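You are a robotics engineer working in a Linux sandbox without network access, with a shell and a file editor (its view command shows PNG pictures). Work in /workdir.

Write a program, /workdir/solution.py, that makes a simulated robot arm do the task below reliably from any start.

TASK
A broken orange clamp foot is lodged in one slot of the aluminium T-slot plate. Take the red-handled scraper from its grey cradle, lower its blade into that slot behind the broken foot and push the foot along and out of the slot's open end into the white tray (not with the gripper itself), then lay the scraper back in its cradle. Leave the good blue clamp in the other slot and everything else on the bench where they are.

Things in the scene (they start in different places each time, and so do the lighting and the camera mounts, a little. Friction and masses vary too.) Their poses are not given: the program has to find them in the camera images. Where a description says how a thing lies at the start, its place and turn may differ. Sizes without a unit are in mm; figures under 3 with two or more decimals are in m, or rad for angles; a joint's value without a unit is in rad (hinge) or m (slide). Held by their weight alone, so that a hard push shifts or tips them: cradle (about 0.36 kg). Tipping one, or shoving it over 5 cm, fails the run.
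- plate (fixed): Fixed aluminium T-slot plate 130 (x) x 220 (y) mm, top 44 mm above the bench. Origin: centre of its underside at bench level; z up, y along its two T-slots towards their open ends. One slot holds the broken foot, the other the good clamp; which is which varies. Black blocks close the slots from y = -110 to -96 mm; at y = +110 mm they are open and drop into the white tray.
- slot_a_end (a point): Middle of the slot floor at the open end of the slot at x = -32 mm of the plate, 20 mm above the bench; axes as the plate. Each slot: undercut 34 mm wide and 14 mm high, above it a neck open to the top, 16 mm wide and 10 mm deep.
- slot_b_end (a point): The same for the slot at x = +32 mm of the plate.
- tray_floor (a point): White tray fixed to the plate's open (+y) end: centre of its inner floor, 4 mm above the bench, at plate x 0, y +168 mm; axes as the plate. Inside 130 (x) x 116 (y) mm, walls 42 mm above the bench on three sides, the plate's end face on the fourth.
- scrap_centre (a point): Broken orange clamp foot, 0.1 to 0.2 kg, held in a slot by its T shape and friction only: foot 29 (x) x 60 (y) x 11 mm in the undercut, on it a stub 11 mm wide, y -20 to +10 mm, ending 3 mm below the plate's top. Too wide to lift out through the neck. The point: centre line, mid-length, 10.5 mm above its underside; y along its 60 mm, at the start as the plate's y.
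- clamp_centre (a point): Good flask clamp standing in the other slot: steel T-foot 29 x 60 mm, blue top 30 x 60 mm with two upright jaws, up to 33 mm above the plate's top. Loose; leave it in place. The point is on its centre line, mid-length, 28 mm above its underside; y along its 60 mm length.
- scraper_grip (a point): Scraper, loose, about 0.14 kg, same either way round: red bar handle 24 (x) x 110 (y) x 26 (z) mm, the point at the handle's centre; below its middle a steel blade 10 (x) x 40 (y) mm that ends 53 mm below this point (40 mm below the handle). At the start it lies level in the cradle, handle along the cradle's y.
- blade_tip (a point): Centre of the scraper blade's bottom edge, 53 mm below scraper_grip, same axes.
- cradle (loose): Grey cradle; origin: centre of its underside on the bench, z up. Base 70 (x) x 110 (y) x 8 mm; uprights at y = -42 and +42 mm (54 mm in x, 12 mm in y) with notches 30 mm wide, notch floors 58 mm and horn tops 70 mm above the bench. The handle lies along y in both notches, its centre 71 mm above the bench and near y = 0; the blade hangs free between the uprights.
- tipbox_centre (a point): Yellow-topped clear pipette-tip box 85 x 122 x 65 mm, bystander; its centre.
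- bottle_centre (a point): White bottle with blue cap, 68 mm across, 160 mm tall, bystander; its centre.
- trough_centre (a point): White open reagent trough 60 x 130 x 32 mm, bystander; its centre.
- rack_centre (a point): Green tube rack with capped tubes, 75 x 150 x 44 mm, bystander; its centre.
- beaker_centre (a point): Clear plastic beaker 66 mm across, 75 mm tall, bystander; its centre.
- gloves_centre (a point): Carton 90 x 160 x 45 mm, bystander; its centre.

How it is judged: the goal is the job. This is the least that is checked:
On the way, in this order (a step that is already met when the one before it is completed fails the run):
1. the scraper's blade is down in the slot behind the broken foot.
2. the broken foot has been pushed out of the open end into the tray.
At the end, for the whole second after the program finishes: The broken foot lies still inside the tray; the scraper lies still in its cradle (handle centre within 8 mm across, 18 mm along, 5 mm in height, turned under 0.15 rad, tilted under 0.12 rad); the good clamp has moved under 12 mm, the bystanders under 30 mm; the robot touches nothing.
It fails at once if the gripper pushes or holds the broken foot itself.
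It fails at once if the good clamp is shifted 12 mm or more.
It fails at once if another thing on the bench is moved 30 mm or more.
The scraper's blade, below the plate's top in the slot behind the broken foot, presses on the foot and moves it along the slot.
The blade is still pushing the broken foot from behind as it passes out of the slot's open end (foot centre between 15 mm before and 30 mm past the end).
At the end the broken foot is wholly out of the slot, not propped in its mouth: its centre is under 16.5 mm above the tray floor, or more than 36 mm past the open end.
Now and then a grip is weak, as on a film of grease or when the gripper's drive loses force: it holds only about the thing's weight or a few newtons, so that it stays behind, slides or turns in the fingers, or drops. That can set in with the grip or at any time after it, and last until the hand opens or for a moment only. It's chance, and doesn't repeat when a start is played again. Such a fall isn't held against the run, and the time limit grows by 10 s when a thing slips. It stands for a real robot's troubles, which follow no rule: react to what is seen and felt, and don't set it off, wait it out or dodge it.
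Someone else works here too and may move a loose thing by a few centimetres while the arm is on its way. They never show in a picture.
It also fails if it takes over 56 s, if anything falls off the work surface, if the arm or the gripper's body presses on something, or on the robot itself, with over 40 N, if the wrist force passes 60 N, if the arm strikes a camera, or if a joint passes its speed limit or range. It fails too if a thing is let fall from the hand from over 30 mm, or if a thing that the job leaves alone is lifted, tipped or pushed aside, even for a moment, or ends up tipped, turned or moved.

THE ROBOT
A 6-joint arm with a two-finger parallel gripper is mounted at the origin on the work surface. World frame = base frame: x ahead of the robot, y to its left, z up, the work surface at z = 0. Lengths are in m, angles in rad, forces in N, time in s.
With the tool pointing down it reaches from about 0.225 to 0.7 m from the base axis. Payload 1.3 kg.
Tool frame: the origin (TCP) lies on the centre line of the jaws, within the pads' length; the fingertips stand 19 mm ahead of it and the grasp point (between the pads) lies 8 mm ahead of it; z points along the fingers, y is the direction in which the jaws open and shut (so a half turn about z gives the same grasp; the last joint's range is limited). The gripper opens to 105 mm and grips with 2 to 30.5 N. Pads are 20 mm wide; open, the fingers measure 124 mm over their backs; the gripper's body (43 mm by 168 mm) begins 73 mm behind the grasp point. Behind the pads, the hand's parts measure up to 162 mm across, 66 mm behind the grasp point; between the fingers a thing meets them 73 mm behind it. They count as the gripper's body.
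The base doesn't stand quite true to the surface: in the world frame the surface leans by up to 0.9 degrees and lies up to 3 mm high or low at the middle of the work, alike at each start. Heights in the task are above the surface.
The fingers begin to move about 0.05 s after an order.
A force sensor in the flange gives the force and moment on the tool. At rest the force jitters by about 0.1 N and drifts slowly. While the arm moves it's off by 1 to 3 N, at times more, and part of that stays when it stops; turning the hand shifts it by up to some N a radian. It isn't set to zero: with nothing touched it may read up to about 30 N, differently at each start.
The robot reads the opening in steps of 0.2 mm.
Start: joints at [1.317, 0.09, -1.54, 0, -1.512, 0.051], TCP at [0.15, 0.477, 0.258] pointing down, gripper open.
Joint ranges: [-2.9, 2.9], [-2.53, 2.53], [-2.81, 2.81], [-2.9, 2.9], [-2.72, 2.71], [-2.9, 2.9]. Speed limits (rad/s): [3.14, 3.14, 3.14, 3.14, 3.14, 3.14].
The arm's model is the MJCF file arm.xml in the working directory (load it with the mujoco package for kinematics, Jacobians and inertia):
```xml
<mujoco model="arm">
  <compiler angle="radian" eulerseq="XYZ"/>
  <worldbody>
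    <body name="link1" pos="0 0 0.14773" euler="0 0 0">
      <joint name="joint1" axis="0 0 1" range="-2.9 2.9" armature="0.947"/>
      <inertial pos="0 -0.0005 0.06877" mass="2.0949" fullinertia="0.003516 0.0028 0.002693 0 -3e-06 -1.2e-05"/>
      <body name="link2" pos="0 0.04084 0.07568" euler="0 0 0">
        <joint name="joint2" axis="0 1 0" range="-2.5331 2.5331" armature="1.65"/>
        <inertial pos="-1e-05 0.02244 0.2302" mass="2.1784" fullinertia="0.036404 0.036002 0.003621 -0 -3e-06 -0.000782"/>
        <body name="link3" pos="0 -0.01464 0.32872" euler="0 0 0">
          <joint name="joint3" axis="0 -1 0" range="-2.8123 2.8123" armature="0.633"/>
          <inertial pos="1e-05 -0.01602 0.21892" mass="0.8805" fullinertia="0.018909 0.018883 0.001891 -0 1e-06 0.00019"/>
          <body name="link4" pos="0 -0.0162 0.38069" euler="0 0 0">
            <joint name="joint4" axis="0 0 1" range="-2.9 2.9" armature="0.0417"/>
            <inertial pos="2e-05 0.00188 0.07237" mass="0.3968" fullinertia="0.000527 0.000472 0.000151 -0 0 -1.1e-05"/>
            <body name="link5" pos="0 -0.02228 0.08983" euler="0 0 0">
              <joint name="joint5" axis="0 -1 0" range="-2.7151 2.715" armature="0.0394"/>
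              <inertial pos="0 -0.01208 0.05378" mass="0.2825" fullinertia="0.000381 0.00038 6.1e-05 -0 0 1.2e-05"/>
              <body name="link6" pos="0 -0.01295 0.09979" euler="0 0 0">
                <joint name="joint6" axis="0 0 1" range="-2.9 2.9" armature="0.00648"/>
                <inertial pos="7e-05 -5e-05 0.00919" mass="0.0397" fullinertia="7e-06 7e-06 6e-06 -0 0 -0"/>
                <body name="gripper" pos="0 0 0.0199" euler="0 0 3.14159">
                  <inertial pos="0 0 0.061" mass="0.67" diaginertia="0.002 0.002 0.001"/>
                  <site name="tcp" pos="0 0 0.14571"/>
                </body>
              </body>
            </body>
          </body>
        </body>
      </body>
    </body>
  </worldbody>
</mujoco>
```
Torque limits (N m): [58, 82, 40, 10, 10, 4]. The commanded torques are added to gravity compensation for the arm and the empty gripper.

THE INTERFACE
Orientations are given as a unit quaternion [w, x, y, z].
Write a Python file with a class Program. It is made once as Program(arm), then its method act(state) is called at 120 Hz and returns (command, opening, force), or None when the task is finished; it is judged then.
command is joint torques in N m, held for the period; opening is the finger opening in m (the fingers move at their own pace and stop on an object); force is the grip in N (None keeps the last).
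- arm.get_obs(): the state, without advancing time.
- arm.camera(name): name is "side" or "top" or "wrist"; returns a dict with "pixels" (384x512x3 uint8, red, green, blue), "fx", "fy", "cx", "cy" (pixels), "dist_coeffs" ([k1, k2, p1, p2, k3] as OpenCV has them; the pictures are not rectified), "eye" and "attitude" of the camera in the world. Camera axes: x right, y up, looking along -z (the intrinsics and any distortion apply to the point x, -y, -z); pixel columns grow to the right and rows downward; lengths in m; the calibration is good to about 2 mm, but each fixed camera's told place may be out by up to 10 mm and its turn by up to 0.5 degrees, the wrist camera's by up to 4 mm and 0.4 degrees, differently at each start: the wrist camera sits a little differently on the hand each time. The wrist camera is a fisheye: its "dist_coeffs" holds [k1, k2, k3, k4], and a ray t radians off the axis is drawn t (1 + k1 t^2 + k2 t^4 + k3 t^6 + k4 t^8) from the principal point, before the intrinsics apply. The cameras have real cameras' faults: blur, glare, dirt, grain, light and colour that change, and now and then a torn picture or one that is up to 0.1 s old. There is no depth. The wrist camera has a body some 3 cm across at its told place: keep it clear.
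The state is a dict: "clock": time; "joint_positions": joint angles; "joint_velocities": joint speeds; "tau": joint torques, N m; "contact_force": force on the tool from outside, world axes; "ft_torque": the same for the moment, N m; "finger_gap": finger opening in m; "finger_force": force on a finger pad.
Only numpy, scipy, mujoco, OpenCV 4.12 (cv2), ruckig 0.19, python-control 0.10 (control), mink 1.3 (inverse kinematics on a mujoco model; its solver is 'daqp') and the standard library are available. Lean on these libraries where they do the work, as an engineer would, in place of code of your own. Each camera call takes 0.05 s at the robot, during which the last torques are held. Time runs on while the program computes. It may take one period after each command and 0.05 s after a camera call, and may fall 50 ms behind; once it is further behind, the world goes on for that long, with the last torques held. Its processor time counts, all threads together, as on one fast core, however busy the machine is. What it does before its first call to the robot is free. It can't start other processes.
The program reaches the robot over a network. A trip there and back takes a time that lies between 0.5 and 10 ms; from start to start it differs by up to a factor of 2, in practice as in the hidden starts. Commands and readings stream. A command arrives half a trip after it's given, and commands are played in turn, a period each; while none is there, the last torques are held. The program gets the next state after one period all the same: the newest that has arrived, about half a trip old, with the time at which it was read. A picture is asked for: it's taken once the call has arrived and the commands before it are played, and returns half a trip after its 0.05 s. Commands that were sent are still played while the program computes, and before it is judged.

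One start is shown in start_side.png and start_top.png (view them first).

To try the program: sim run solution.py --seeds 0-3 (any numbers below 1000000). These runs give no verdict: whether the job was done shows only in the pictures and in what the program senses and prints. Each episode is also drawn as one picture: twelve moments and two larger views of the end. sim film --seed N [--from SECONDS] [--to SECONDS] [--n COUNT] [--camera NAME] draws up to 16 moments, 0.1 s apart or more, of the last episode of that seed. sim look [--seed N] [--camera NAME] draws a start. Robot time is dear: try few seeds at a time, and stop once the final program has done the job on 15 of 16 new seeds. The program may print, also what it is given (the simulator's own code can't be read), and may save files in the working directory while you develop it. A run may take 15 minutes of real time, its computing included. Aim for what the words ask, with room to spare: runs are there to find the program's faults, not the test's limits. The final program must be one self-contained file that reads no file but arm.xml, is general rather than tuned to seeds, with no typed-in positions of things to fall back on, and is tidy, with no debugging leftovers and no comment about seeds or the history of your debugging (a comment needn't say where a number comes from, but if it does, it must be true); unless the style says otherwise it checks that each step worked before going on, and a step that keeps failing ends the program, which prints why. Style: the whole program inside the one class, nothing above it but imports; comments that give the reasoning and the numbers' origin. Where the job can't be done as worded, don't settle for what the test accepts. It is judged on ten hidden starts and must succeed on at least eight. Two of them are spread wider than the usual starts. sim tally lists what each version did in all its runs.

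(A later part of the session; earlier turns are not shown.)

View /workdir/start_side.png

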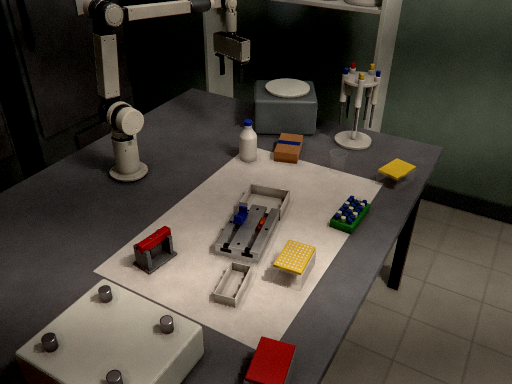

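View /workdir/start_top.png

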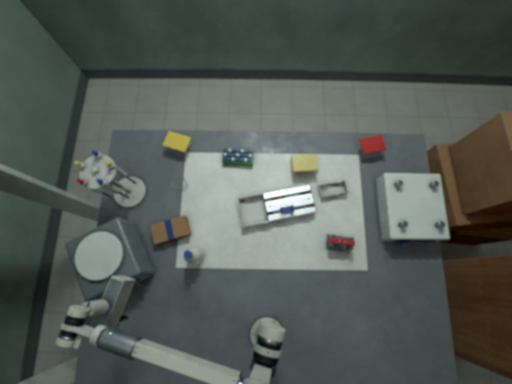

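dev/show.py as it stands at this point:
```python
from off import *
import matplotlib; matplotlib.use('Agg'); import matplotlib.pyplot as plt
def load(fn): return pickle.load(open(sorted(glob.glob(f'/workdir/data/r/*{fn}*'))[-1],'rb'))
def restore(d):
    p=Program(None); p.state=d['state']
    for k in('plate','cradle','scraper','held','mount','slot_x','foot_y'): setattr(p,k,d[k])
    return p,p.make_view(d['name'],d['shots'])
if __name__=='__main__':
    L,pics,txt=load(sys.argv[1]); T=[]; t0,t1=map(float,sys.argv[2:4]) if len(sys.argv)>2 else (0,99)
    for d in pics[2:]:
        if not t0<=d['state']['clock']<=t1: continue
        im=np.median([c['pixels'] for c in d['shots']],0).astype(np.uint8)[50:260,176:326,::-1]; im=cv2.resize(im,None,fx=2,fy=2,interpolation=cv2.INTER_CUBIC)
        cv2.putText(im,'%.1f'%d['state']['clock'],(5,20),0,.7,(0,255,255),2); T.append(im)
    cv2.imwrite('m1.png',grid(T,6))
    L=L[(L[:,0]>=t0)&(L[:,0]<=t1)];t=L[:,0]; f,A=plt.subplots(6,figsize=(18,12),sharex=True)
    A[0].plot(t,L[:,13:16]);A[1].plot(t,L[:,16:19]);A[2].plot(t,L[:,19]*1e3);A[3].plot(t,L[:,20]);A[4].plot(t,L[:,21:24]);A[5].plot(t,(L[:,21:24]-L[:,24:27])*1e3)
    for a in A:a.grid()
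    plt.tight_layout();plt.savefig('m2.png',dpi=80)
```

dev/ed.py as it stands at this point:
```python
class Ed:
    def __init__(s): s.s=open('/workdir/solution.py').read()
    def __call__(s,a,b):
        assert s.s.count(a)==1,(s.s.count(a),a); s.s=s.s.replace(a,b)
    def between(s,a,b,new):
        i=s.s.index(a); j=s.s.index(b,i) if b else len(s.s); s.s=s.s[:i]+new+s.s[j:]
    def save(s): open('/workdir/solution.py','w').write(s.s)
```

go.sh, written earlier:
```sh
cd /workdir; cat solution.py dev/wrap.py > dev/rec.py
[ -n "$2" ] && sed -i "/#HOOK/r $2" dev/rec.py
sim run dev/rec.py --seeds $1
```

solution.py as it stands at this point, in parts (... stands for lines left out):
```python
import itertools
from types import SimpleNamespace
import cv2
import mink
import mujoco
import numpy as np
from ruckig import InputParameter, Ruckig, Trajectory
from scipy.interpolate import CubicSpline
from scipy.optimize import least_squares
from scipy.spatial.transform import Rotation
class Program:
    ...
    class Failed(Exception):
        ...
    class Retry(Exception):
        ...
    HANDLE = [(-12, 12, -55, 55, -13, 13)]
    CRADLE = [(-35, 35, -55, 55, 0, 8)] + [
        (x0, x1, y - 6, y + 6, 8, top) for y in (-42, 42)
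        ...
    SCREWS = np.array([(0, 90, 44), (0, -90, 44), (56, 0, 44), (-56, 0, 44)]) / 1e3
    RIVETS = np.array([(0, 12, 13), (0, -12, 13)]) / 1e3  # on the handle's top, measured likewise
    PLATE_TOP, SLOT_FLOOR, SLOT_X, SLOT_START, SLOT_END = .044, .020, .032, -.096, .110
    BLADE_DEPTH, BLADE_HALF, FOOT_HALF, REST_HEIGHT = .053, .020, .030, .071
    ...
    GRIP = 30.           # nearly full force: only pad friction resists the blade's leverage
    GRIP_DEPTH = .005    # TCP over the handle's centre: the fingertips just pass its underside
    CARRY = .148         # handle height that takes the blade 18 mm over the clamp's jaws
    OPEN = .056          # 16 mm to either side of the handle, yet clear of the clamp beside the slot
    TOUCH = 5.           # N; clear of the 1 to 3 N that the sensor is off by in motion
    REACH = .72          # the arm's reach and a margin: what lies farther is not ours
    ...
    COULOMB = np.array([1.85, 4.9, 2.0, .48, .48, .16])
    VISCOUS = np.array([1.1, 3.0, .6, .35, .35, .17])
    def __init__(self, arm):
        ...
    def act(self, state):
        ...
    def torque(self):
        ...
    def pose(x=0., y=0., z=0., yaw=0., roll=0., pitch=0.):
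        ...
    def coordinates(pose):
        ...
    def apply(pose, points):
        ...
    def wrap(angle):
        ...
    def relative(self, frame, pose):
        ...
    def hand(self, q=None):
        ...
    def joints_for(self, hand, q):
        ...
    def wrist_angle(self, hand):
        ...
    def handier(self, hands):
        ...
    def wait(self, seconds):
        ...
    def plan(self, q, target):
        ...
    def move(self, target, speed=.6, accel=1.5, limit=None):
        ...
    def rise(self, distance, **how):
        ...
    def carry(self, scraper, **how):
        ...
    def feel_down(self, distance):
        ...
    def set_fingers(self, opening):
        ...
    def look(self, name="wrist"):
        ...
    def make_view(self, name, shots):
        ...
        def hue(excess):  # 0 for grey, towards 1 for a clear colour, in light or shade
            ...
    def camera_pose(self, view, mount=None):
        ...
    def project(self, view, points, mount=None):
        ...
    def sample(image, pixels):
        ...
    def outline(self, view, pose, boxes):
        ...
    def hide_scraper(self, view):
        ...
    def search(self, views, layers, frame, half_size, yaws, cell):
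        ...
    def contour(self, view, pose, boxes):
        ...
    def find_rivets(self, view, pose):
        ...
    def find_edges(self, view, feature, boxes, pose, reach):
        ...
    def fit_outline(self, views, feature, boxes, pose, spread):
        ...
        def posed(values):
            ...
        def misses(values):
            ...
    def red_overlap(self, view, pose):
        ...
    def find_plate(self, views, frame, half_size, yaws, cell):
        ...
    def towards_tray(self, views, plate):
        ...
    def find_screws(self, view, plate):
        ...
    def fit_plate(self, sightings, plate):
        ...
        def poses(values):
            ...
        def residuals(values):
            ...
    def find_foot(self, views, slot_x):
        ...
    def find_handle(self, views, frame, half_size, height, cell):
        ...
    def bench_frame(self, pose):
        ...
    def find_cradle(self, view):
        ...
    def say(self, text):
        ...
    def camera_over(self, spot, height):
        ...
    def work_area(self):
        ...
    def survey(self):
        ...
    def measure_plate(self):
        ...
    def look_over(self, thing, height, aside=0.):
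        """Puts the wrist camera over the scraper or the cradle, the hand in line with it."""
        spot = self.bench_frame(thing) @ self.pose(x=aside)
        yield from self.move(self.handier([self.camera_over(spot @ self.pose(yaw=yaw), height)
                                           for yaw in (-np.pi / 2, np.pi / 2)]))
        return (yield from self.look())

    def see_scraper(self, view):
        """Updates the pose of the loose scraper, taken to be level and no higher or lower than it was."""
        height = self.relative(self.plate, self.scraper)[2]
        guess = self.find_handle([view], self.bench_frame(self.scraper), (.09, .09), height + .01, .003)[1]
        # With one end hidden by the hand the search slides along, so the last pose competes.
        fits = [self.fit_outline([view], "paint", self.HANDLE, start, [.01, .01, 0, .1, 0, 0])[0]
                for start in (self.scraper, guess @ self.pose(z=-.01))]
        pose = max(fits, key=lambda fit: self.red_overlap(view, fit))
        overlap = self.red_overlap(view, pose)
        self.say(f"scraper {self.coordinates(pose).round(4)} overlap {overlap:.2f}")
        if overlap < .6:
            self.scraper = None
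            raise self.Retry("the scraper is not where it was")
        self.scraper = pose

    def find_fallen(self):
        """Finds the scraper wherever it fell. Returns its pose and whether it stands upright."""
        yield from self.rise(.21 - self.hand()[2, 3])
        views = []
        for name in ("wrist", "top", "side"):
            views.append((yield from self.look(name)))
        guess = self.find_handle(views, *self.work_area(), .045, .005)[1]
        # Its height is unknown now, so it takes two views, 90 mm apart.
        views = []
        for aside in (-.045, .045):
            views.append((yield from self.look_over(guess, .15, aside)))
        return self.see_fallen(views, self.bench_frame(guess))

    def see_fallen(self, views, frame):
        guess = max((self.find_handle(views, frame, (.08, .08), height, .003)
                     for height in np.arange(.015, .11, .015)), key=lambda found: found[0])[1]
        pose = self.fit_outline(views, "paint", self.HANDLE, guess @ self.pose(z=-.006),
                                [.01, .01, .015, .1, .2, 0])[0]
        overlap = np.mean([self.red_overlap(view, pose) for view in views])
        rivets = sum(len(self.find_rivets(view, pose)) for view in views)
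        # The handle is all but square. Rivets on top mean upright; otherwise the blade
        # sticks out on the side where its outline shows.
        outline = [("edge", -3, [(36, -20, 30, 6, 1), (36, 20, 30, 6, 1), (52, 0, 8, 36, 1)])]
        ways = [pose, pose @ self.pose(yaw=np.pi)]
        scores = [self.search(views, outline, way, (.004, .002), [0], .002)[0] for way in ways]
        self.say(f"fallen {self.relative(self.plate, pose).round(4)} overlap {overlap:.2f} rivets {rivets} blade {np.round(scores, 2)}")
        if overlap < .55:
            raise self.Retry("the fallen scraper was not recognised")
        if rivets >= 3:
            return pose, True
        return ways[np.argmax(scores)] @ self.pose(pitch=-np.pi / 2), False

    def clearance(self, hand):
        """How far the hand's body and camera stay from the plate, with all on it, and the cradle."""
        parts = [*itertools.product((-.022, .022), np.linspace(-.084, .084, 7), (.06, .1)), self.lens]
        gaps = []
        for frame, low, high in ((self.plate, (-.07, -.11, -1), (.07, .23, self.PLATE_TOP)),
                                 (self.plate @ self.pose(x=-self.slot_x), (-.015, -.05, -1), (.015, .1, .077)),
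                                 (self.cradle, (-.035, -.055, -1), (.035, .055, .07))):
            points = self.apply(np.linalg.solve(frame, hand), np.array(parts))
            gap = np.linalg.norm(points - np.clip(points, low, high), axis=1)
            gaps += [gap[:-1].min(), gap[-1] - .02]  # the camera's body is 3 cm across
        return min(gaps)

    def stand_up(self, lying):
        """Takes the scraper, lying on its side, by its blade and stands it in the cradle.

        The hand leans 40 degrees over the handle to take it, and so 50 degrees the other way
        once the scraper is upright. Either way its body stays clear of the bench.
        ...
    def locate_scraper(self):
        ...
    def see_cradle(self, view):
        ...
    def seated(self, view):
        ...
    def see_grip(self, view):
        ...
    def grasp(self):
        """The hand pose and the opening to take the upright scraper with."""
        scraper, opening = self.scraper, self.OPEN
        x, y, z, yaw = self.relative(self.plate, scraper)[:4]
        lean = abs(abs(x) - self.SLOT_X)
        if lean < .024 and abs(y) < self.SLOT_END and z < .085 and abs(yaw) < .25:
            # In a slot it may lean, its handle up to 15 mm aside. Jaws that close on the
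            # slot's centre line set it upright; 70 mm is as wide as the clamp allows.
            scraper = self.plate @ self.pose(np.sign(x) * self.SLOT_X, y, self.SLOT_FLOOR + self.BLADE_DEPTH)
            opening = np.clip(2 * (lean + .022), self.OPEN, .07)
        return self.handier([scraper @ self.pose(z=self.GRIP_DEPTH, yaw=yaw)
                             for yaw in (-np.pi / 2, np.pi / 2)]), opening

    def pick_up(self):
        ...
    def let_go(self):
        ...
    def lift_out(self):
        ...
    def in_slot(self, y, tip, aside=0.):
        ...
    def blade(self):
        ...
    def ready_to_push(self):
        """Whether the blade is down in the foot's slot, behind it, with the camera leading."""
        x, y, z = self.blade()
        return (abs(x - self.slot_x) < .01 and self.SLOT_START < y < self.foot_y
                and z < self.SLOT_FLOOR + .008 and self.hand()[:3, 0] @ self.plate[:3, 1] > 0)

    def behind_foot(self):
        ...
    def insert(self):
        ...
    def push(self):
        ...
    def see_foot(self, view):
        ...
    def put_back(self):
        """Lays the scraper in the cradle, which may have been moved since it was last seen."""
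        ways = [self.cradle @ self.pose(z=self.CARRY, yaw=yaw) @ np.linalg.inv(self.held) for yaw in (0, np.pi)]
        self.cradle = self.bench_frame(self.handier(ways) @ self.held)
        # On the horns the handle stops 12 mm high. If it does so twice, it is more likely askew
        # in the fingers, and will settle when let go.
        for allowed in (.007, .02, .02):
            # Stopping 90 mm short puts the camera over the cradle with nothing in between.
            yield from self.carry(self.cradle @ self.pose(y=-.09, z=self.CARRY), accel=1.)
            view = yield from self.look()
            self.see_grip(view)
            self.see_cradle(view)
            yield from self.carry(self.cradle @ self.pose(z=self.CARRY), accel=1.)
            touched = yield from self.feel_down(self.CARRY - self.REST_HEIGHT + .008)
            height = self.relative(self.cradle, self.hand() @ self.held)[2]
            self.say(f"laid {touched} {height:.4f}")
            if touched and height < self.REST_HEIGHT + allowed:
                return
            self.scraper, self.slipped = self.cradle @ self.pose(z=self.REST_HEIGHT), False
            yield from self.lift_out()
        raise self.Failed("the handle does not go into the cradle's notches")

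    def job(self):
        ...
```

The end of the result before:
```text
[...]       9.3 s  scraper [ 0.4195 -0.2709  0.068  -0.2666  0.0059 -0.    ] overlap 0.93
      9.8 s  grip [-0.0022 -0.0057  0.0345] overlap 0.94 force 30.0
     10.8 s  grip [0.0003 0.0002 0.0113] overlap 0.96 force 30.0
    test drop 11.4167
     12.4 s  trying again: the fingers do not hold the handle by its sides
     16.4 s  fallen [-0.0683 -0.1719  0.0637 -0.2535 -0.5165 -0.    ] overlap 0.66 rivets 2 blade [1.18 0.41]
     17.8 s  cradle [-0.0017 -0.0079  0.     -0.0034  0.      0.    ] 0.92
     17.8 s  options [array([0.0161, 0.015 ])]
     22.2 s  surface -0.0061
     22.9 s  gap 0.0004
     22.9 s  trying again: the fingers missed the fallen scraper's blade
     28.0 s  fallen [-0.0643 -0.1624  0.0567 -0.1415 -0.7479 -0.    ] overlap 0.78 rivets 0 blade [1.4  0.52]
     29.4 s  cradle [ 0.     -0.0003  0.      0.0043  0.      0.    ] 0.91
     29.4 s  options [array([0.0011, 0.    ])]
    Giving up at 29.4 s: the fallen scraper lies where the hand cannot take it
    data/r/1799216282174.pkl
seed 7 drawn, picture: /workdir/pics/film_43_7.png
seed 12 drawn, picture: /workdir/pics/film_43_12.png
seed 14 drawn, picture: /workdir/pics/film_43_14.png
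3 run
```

```bash
cd /workdir; python dev/show.py 282174 12 30; cp m1.png m3.png; python dev/show.py 326831 22 66; sim film --seed 7 --from 47.5 --to 55.6 --n 6 --camera wrist
```

View /workdir/m1.png

View /workdir/m3.png

View /workdir/pics/part_2_7.png

```text
picture: /workdir/pics/part_2_7.png
```

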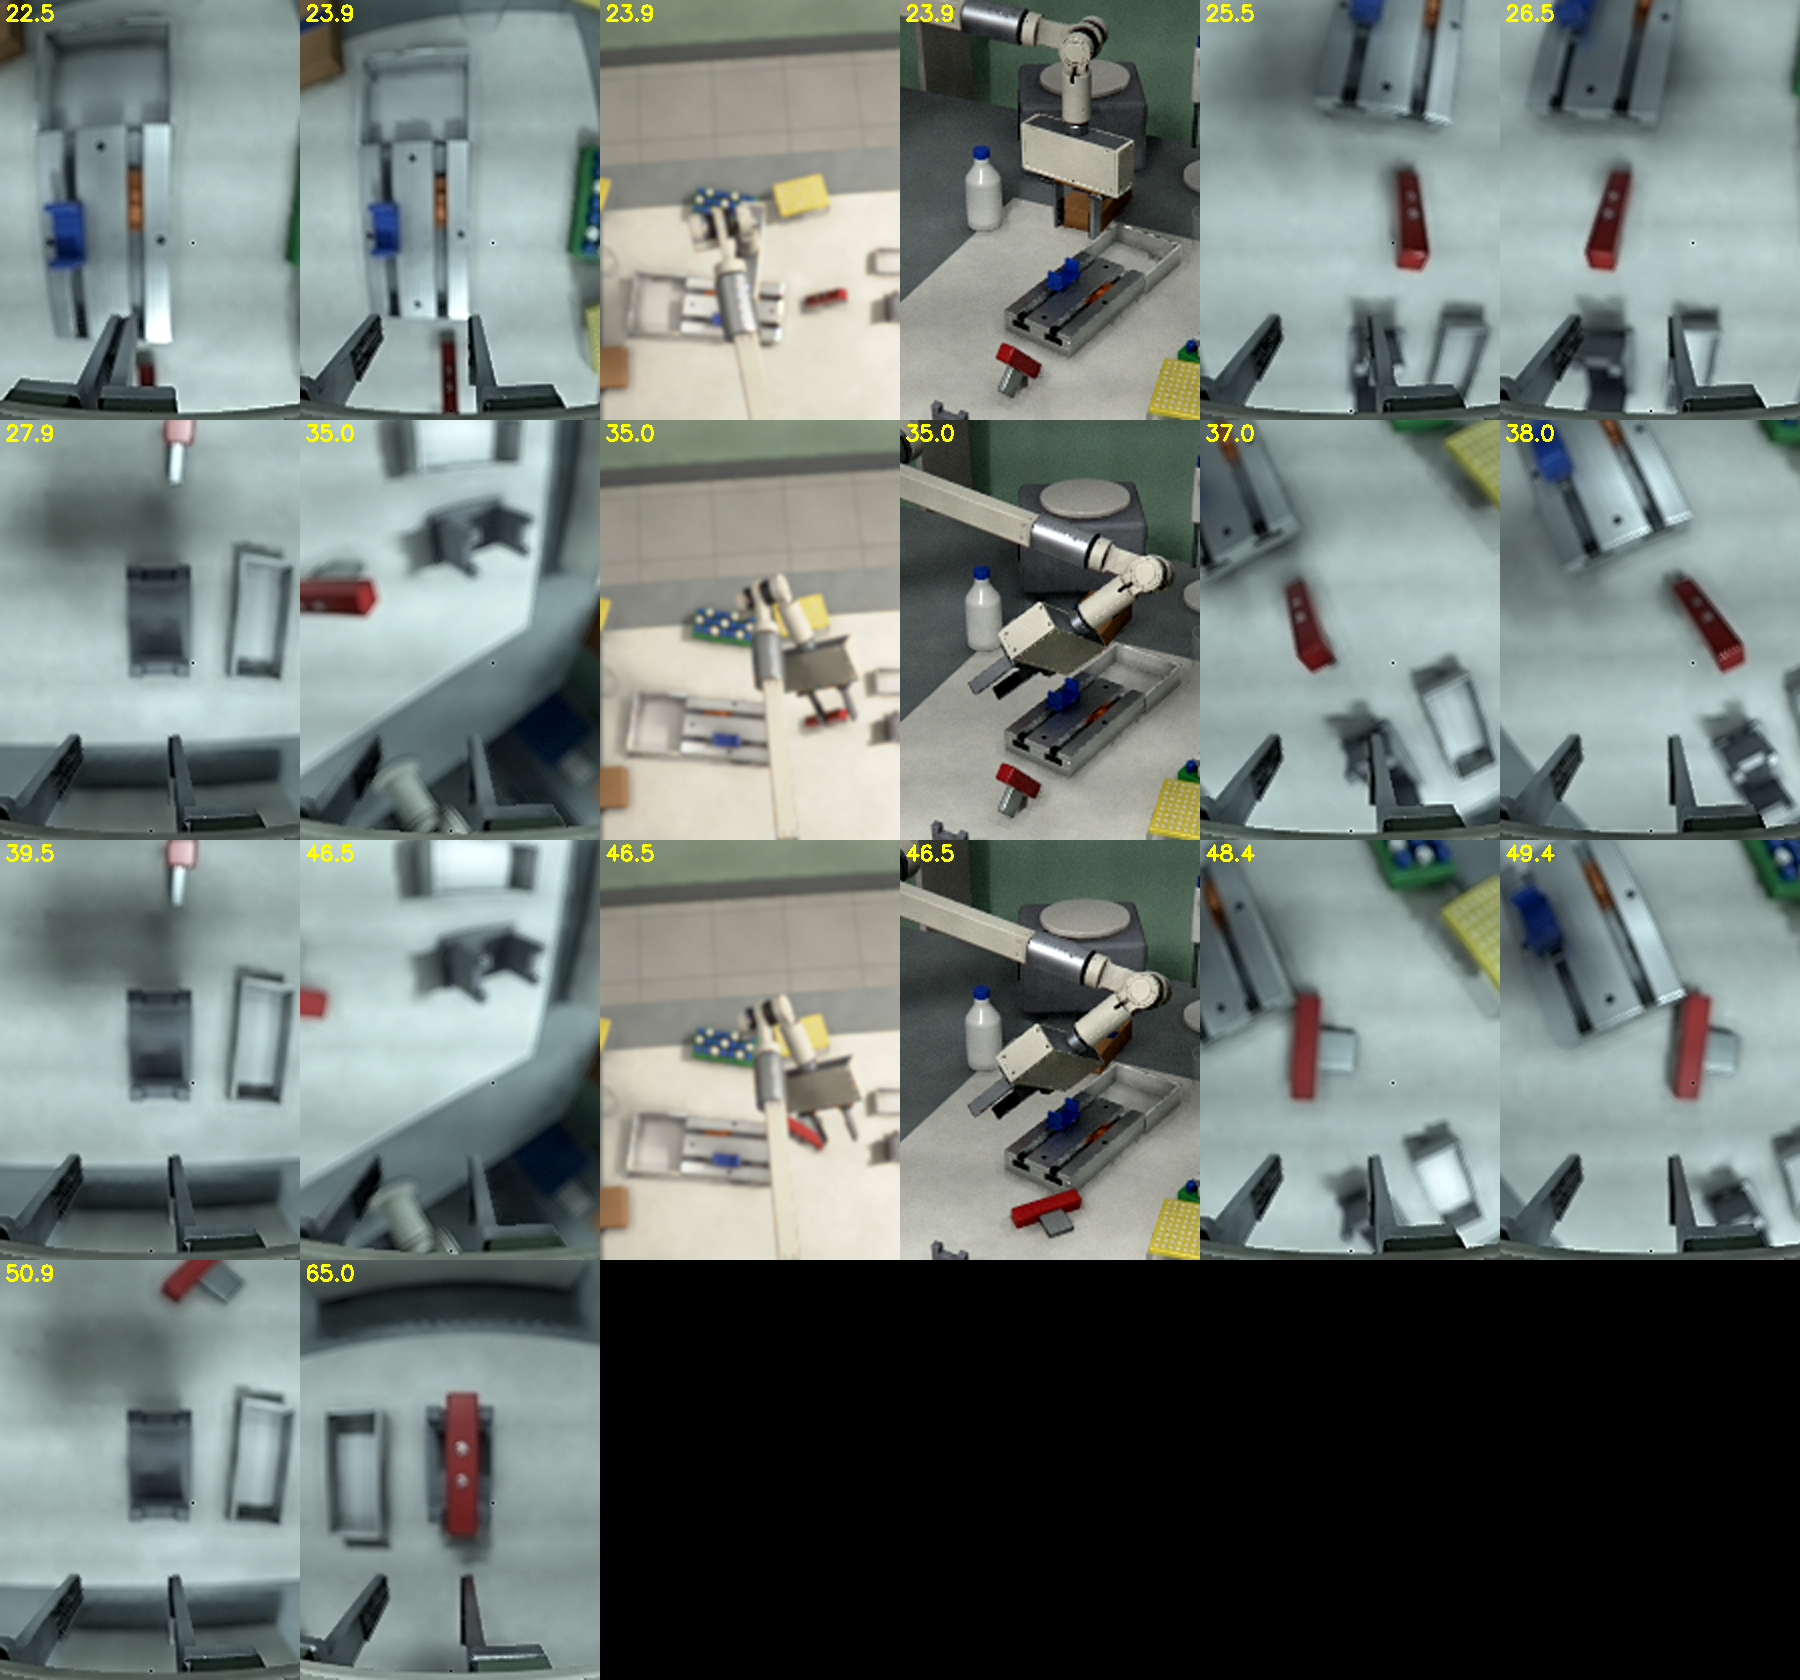

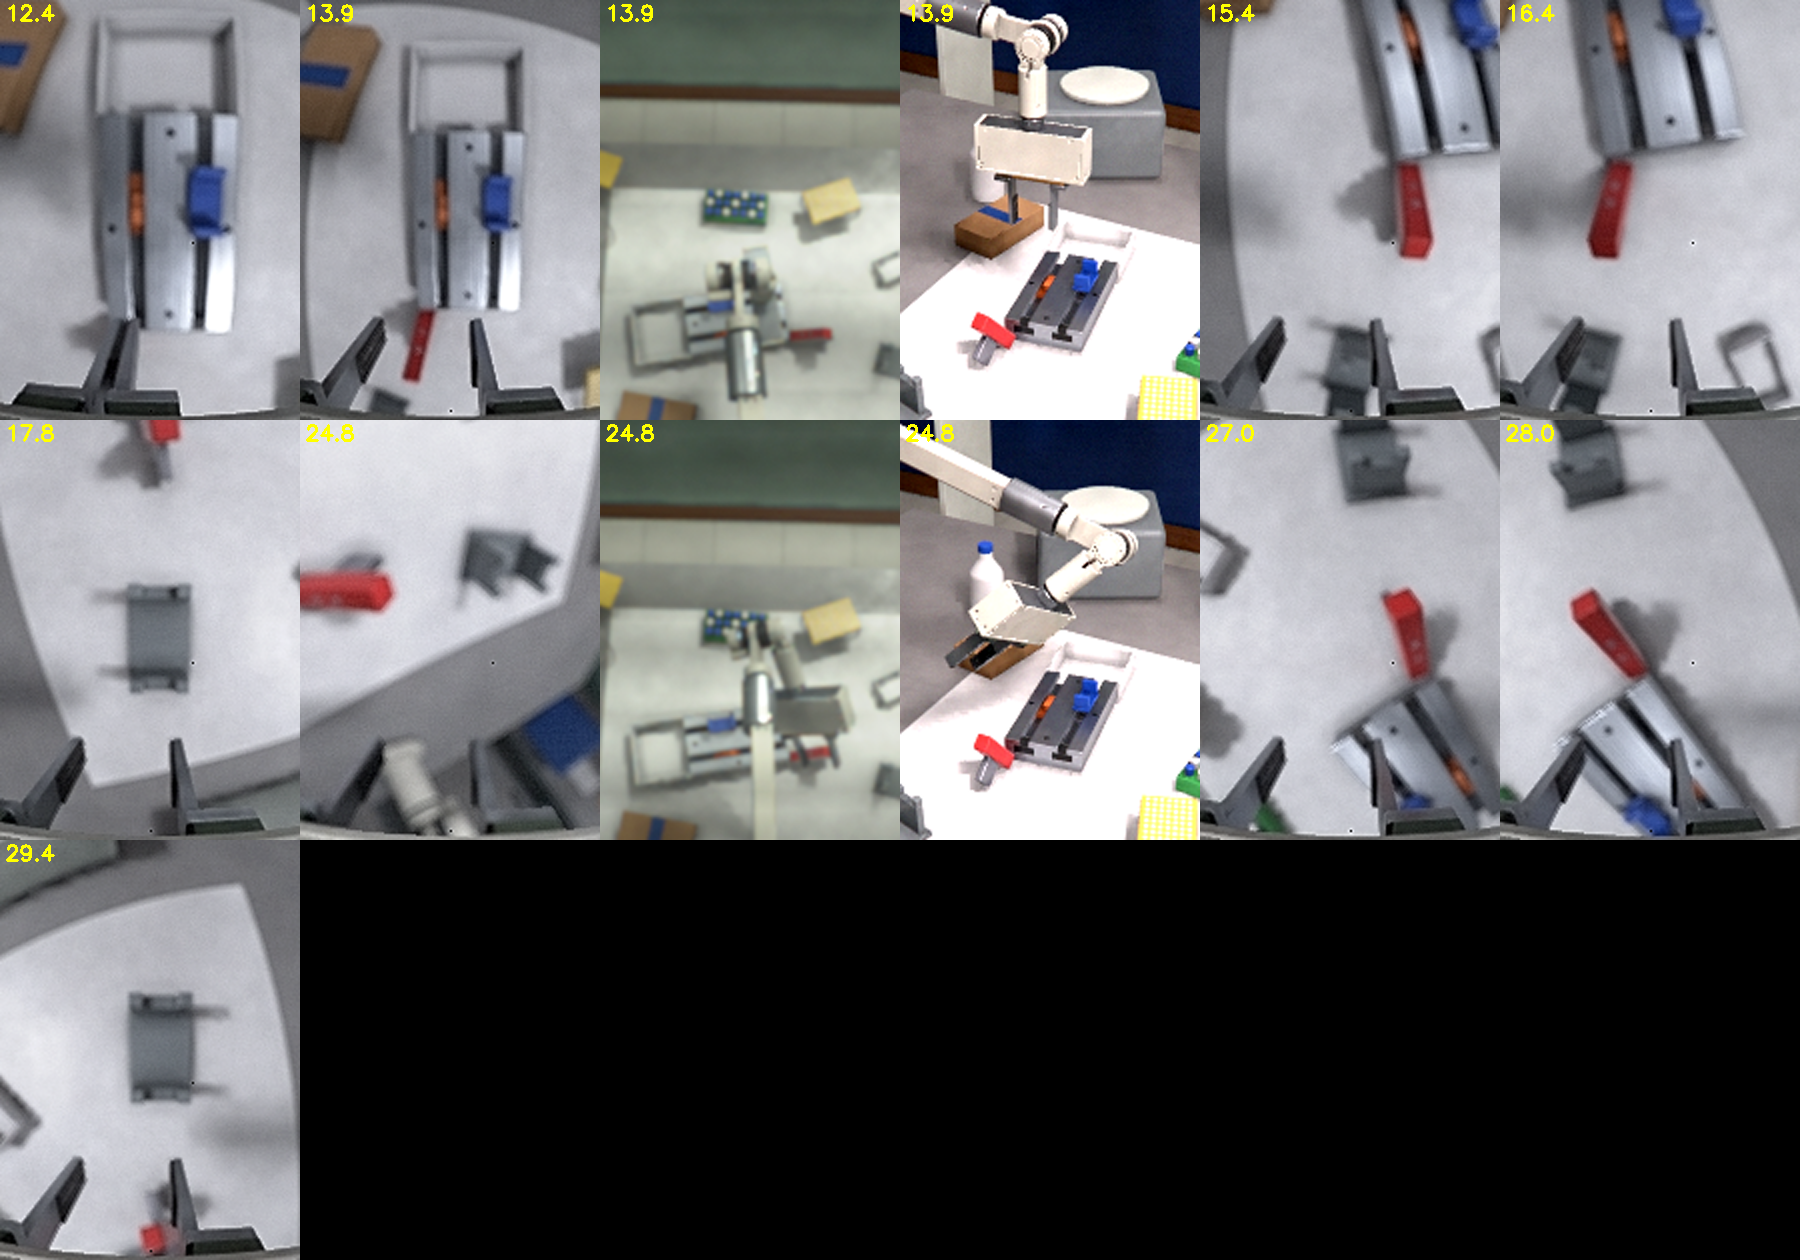

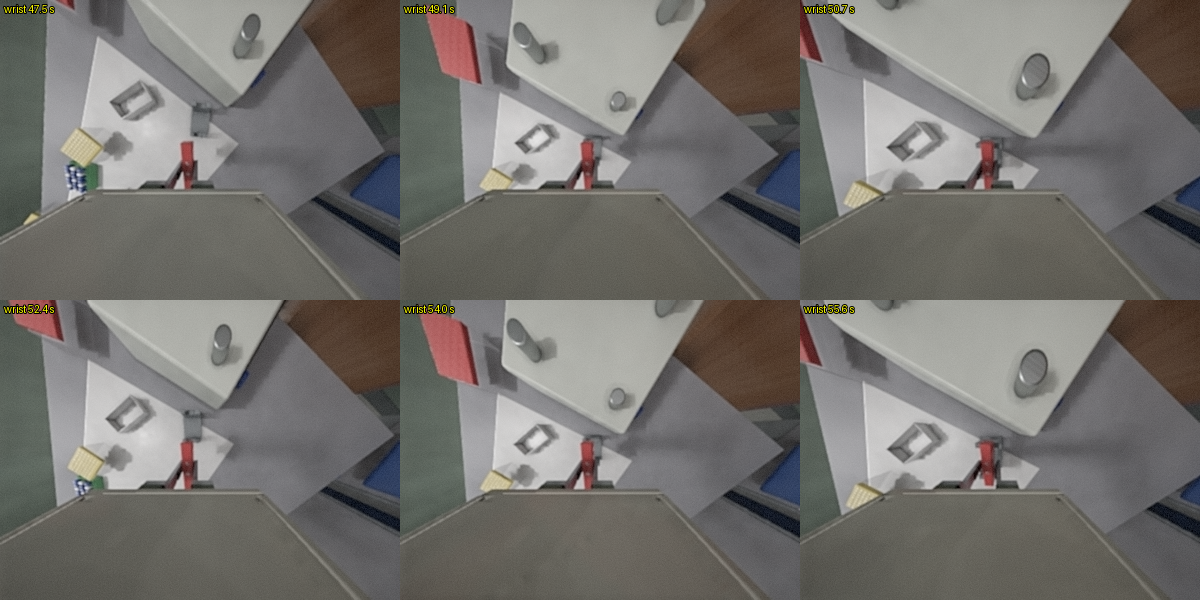

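```bash
cd /workdir; python - <<'E'
import sys; sys.path.insert(0,'dev')
from ed import Ed
R=Ed()
R.between("    def see_scraper(","        pose = max(fits",'''    def see_scraper(self, view):
        """Updates the loose scraper's place and heading; its height and tilt are kept."""
        frame = self.bench_frame(self.scraper)
        rest = np.linalg.solve(frame, self.scraper)
        guess = self.bench_frame(self.find_handle([view], frame, (.09, .09), rest[2, 3] + .01, .003)[1])
        # With one end hidden by the hand the search slides along, so the last pose competes.
        fits = [self.fit_outline([view], "paint", self.HANDLE, start, [.01, .01, 0, .1, 0, 0])[0]
                for start in (self.scraper, frame @ self.pose(*self.relative(frame, guess)) @ rest)]
''')
R.between("    def find_fallen(","    def clearance(",'''    def find_fallen(self):
        """Finds the scraper wherever it fell. Returns its pose and whether its top is up."""
        yield from self.move(self.pose(*self.hand()[:2, 3], .19, self.coordinates(self.hand())[3]))
        views = []
        for name in ("wrist", "top", "side"):
            views.append((yield from self.look(name)))
        guess = self.find_handle(views, *self.work_area(), .045, .005)[1]
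        # Its height is unknown now, so it takes two views, 90 mm apart.
        views = []
        for aside in (-.045, .045):
            views.append((yield from self.look_over(guess, .15, aside)))
        return self.see_fallen(views, self.bench_frame(guess))

    def see_fallen(self, views, frame):
        guess = max((self.find_handle(views, frame, (.08, .08), height, .003)
                     for height in np.arange(.015, .11, .015)), key=lambda found: found[0])[1]
        # It may be level, or nose down on one end and a corner of the blade: 0.85 rad, with
        # its centre 50 mm up. The search then catches the nearer, higher half of the handle.
        starts = [guess @ self.pose(z=-.006)] + [
            self.bench_frame(guess) @ self.pose(y=y, z=z, roll=roll)
            for roll in (-.85, .85) for y in (-.015, 0, .015) for z in {.05, max(.05, round(guess[2, 3], 2) - .02)}]
        fits = []
        for start in starts:
            pose = self.fit_outline(views, "paint", self.HANDLE, start, [.01, .01, .015, .1, .2, 0])[0]
            fits.append((np.mean([self.red_overlap(view, pose) for view in views]), pose))
            if fits[-1][0] > .85:
                break
        overlap, pose = max(fits, key=lambda fit: fit[0])
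        # The handle is all but square. Rivets show its top; otherwise the blade sticks out
        # on the side where its outline shows.
        rivets = sum(len(self.find_rivets(view, pose)) for view in views)
        outline = [("edge", -3, [(36, -20, 30, 6, 1), (36, 20, 30, 6, 1), (52, 0, 8, 36, 1)])]
        ways = [pose, pose @ self.pose(yaw=np.pi)]
        scores = [self.search(views, outline, way, (.004, .002), [0], .002)[0] for way in ways]
        self.say(f"fallen {self.relative(self.plate, pose).round(4)} overlap {overlap:.2f} rivets {rivets} blade {np.round(scores, 2)}")
        if overlap < .6:
            raise self.Retry("the fallen scraper was not recognised")
        if rivets >= 3 or abs(pose[2, 1]) > np.sin(.7):
            return pose, True
        if abs(pose[2, 1]) > np.sin(.3):
            raise self.Failed("the scraper fell on its side against something, where it cannot be taken")
        return ways[np.argmax(scores)] @ self.pose(pitch=-np.pi / 2), False

''')
R("and z < .085 and abs(yaw) < .25:","and z < .085 and max(abs(yaw), abs(tilt)) < .25:")
R("x, y, z, yaw = self.relative(self.plate, scraper)[:4]","x, y, z, yaw, tilt, _ = self.relative(self.plate, scraper)")
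R("""and z < self.SLOT_FLOOR + .008 and self.hand()[:3, 0] @ self.plate[:3, 1] > 0)""","""and z < self.SLOT_FLOOR + .008 and (self.hand() @ self.held)[:3, 1] @ self.plate[:3, 1] > .98)""")
R.between("        # On the horns the handle stops","    def job(",'''        for last_try in (False, True):
            # Stopping 90 mm short puts the camera over the cradle with nothing in between.
            yield from self.carry(self.cradle @ self.pose(y=-.09, z=self.CARRY), accel=1.)
            view = yield from self.look()
            self.see_grip(view)
            self.see_cradle(view)
            # On a horn the handle stops 12 mm high: then try to either side, by the notch's play.
            height = self.CARRY
            for aside in (0, .003, -.003):
                yield from self.carry(self.cradle @ self.pose(x=aside, z=height), accel=1.)
                touched = yield from self.feel_down(height - self.REST_HEIGHT + .008)
                height = self.relative(self.cradle, self.hand() @ self.held)[2]
                self.say(f"laid {touched} {height:.4f}")
                if touched and height < self.REST_HEIGHT + .007:
                    self.cradle = self.cradle @ self.pose(x=aside)
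                    return
                if not touched or height > self.REST_HEIGHT + .02:
                    break
                height += .004
                yield from self.rise(.004)
            else:
                if last_try or self.slipped:  # askew in the fingers, it will settle when let go
                    yield from self.carry(self.cradle @ self.pose(z=height))
                    return
            self.scraper, self.slipped = self.cradle @ self.pose(z=self.REST_HEIGHT), False
            yield from self.lift_out()
        raise self.Failed("the handle does not go into the cradle's notches")

''')
R.save()
E
cat > dev/t6.py <<'E'
from show import *
T=[]
for fn,ts in(('147523',[16.2]),('163856',[15.7]),('282174',[16.4,28.0]),('326831',[26.5,38.0,49.4])):
    L,pics,txt=load(fn)
    for t in ts:
        i=np.argmin([abs(d['state']['clock']-t) for d in pics]); (p,a),(p,b)=restore(pics[i-1]),restore(pics[i])
        c=(a.told+b.told)[:3,3]/2; t0=time.process_time()
        try: pose,up=p.see_fallen([a,b],p.bench_frame(p.pose(c[0],c[1],0)))
        except Exception as e: print(e); continue
        print(up,time.process_time()-t0)
        for v,d in((a,pics[i-1]),(b,pics[i])): T.append(draw(p,v,d['shots'],[(pose,p.HANDLE+[(-5,5,-20,20,-53,-13)],(0,255,0))],(100,210,206,306),3))
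cv2.imwrite('m1.png',grid(T,6))
E
python dev/t6.py; bash dev/go.sh 7,15
```

View /workdir/m1.png

```text
 16.2 s  fallen [ 0.0421 -0.1458  0.0336  0.402   0.6084  0.0435] overlap 0.85 rivets 0 blade [1.14 2.03]
the scraper fell on its side against something, where it cannot be taken
 15.7 s  fallen [ 0.0318 -0.0644  0.0733 -0.0218  0.0542  0.    ] overlap 0.91 rivets 4 blade [1.87 0.96]
True 0.5686834620000001
 16.4 s  fallen [-0.0649 -0.1558  0.049  -0.2408 -0.8146 -0.0144] overlap 0.87 rivets 0 blade [1.25 0.46]
True 0.9606634890000003
 28.0 s  fallen [-0.0633 -0.1573  0.0503 -0.159  -0.8089 -0.0593] overlap 0.88 rivets 0 blade [0.55 1.51]
True 0.7120284699999999
 26.5 s  fallen [ 0.0402 -0.2059  0.0501  0.079  -0.812   0.0441] overlap 0.77 rivets 2 blade [0.67 0.52]
True 1.1867944580000005
 38.0 s  fallen [ 0.0399 -0.2061  0.0504  0.0926 -0.8175 -0.0209] overlap 0.76 rivets 1 blade [0.72 0.5 ]
True 0.5054096719999999
 49.4 s  fallen [ 0.0563 -0.1607  0.0138 -0.4851 -0.0048  0.    ] overlap 0.91 rivets 0 blade [1.26 2.01]
False 0.2264967870000003
seed 7: ran (33.5 s, 0.39 s of it while the program computed)
  peaks (forces smoothed over 0.04 s; joint_speed as a share of its limit): {'wrist_N': 4.15, 'joint_speed': 0.76}
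  printed:
      5.9 s  plate [ 0.5309  0.1636 -0.0007 -0.134   0.0052 -0.0024] mount [ 0.0023 -0.0005 -0.0011  0.0002  0.0014  0.0011] foot 0.032 0.0200 0.65 8/8
      7.6 s  scraper [ 0.4521 -0.4222  0.0673  0.5031  0.0027 -0.0051] overlap 0.91
      8.6 s  scraper [ 0.4516 -0.4229  0.0673  0.488   0.0028 -0.005 ] overlap 0.94
      9.7 s  scraper [ 0.4512 -0.4237  0.0673  0.5011  0.0027 -0.005 ] overlap 0.90
     10.1 s  grip [-0.0017 -0.0058  0.0673] overlap 0.96 force 30.0
     11.2 s  grip [ 0.0007  0.0014 -0.0166] overlap 0.94 force 30.0
     13.2 s  grip [-0.0007  0.0013 -0.1004] overlap 0.93 force 30.0
     13.2 s  foot 0.0200 0.78
     15.5 s  insert True [ 0.0322 -0.0422  0.022 ]
     16.8 s  grip [ 0.0009  0.0024 -0.033 ] overlap 0.96 force 30.0
     16.8 s  push False [ 0.0322 -0.0149  0.025 ]
     18.4 s  grip [ 0.0009  0.0024 -0.0289] overlap 0.96 force 30.0
     18.4 s  push False [0.0322 0.0353 0.025 ]
     20.7 s  grip [-0.0001  0.0011 -0.0198] overlap 0.95 force 30.0
     20.7 s  push False [0.0323 0.1179 0.025 ]
     21.8 s  grip [ 0.0012  0.0025 -0.0219] overlap 0.96 force 30.0
     21.8 s  tray 0.94 0.1560
     22.9 s  grip [-0.0006  0.0012 -0.0739] overlap 0.95 force 30.0
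     24.9 s  grip [ 0.0015  0.0024 -0.0095] overlap 0.89 force 30.0
     24.9 s  cradle [ 0.0021  0.0005  0.     -0.0017  0.      0.    ] 0.48
     27.7 s  laid True 0.0827
     28.6 s  laid True 0.0831
     30.1 s  laid True 0.0712
     31.9 s  scraper [ 0.4527 -0.4233  0.0673 -2.6361 -0.0027  0.0051] overlap 0.89
     31.9 s  cradle [-0.0006  0.0011  0.      0.0133  0.      0.    ] 0.64
     31.9 s  seated 0.0001 0.0013 0.007
     31.9 s  the foot is in the tray and the scraper in its cradle
    data/r/1799216456065.pkl
seed 15: ran (31.97 s, 0.16 s of it while the program computed)
  peaks (forces smoothed over 0.04 s; joint_speed as a share of its limit): {'wrist_N': 3.69, 'joint_speed': 0.76}
  printed:
      5.9 s  plate [ 0.5445  0.129  -0.     -0.2285  0.0032 -0.0013] mount [ 0.0044 -0.     -0.0001  0.0006  0.0029  0.0027] foot -0.032 0.0040 0.91 8/8
      7.7 s  scraper [ 0.5509 -0.4075  0.0695  3.0359 -0.003   0.0017] overlap 0.89
      8.7 s  scraper [ 0.5521 -0.4059  0.0695  3.032  -0.003   0.0017] overlap 0.90
      9.8 s  scraper [ 0.5523 -0.4055  0.0695  3.0284 -0.003   0.0016] overlap 0.87
     10.2 s  grip [-0.0024 -0.0053  0.0019] overlap 0.93 force 30.0
     11.3 s  grip [0.0007 0.0009 0.0137] overlap 0.89 force 30.0
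     13.2 s  grip [-0.0001  0.0002 -0.0119] overlap 0.90 force 30.0
     13.2 s  foot 0.0040 0.89
     15.5 s  insert True [-0.0318 -0.058   0.0225]
     16.7 s  grip [0.0005 0.001  0.0067] overlap 0.84 force 30.0
     16.7 s  push False [-0.0317 -0.0309  0.0255]
     18.6 s  grip [0.001  0.0015 0.0192] overlap 0.81 force 30.0
     18.6 s  push False [-0.0317  0.0352  0.0255]
     20.9 s  grip [-0.0006 -0.0002 -0.0202] overlap 0.77 force 30.0
     20.9 s  push False [-0.0318  0.1181  0.0255]
     22.1 s  grip [0.0008 0.0013 0.0196] overlap 0.92 force 30.0
     22.1 s  tray 0.93 0.1540
     23.2 s  grip [-0.0003  0.0002 -0.0142] overlap 0.83 force 30.0
     25.5 s  grip [0.0015 0.0014 0.0431] overlap 0.89 force 30.0
     25.5 s  cradle [-0.0007 -0.0033 -0.      0.0026  0.      0.    ] 0.70
     28.7 s  laid True 0.0712
     30.5 s  scraper [ 0.5511 -0.4104  0.0695 -0.0947  0.003  -0.0017] overlap 0.89
     30.5 s  cradle [-0.0004  0.0005  0.      0.001   0.      0.    ] 0.71
     30.5 s  seated 0.0004 0.0022 0.015
     30.5 s  the foot is in the tray and the scraper in its cradle
    data/r/1799216454650.pkl
seed 7 drawn, picture: /workdir/pics/film_45_7.png
seed 15 drawn, picture: /workdir/pics/film_45_15.png
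2 run
```

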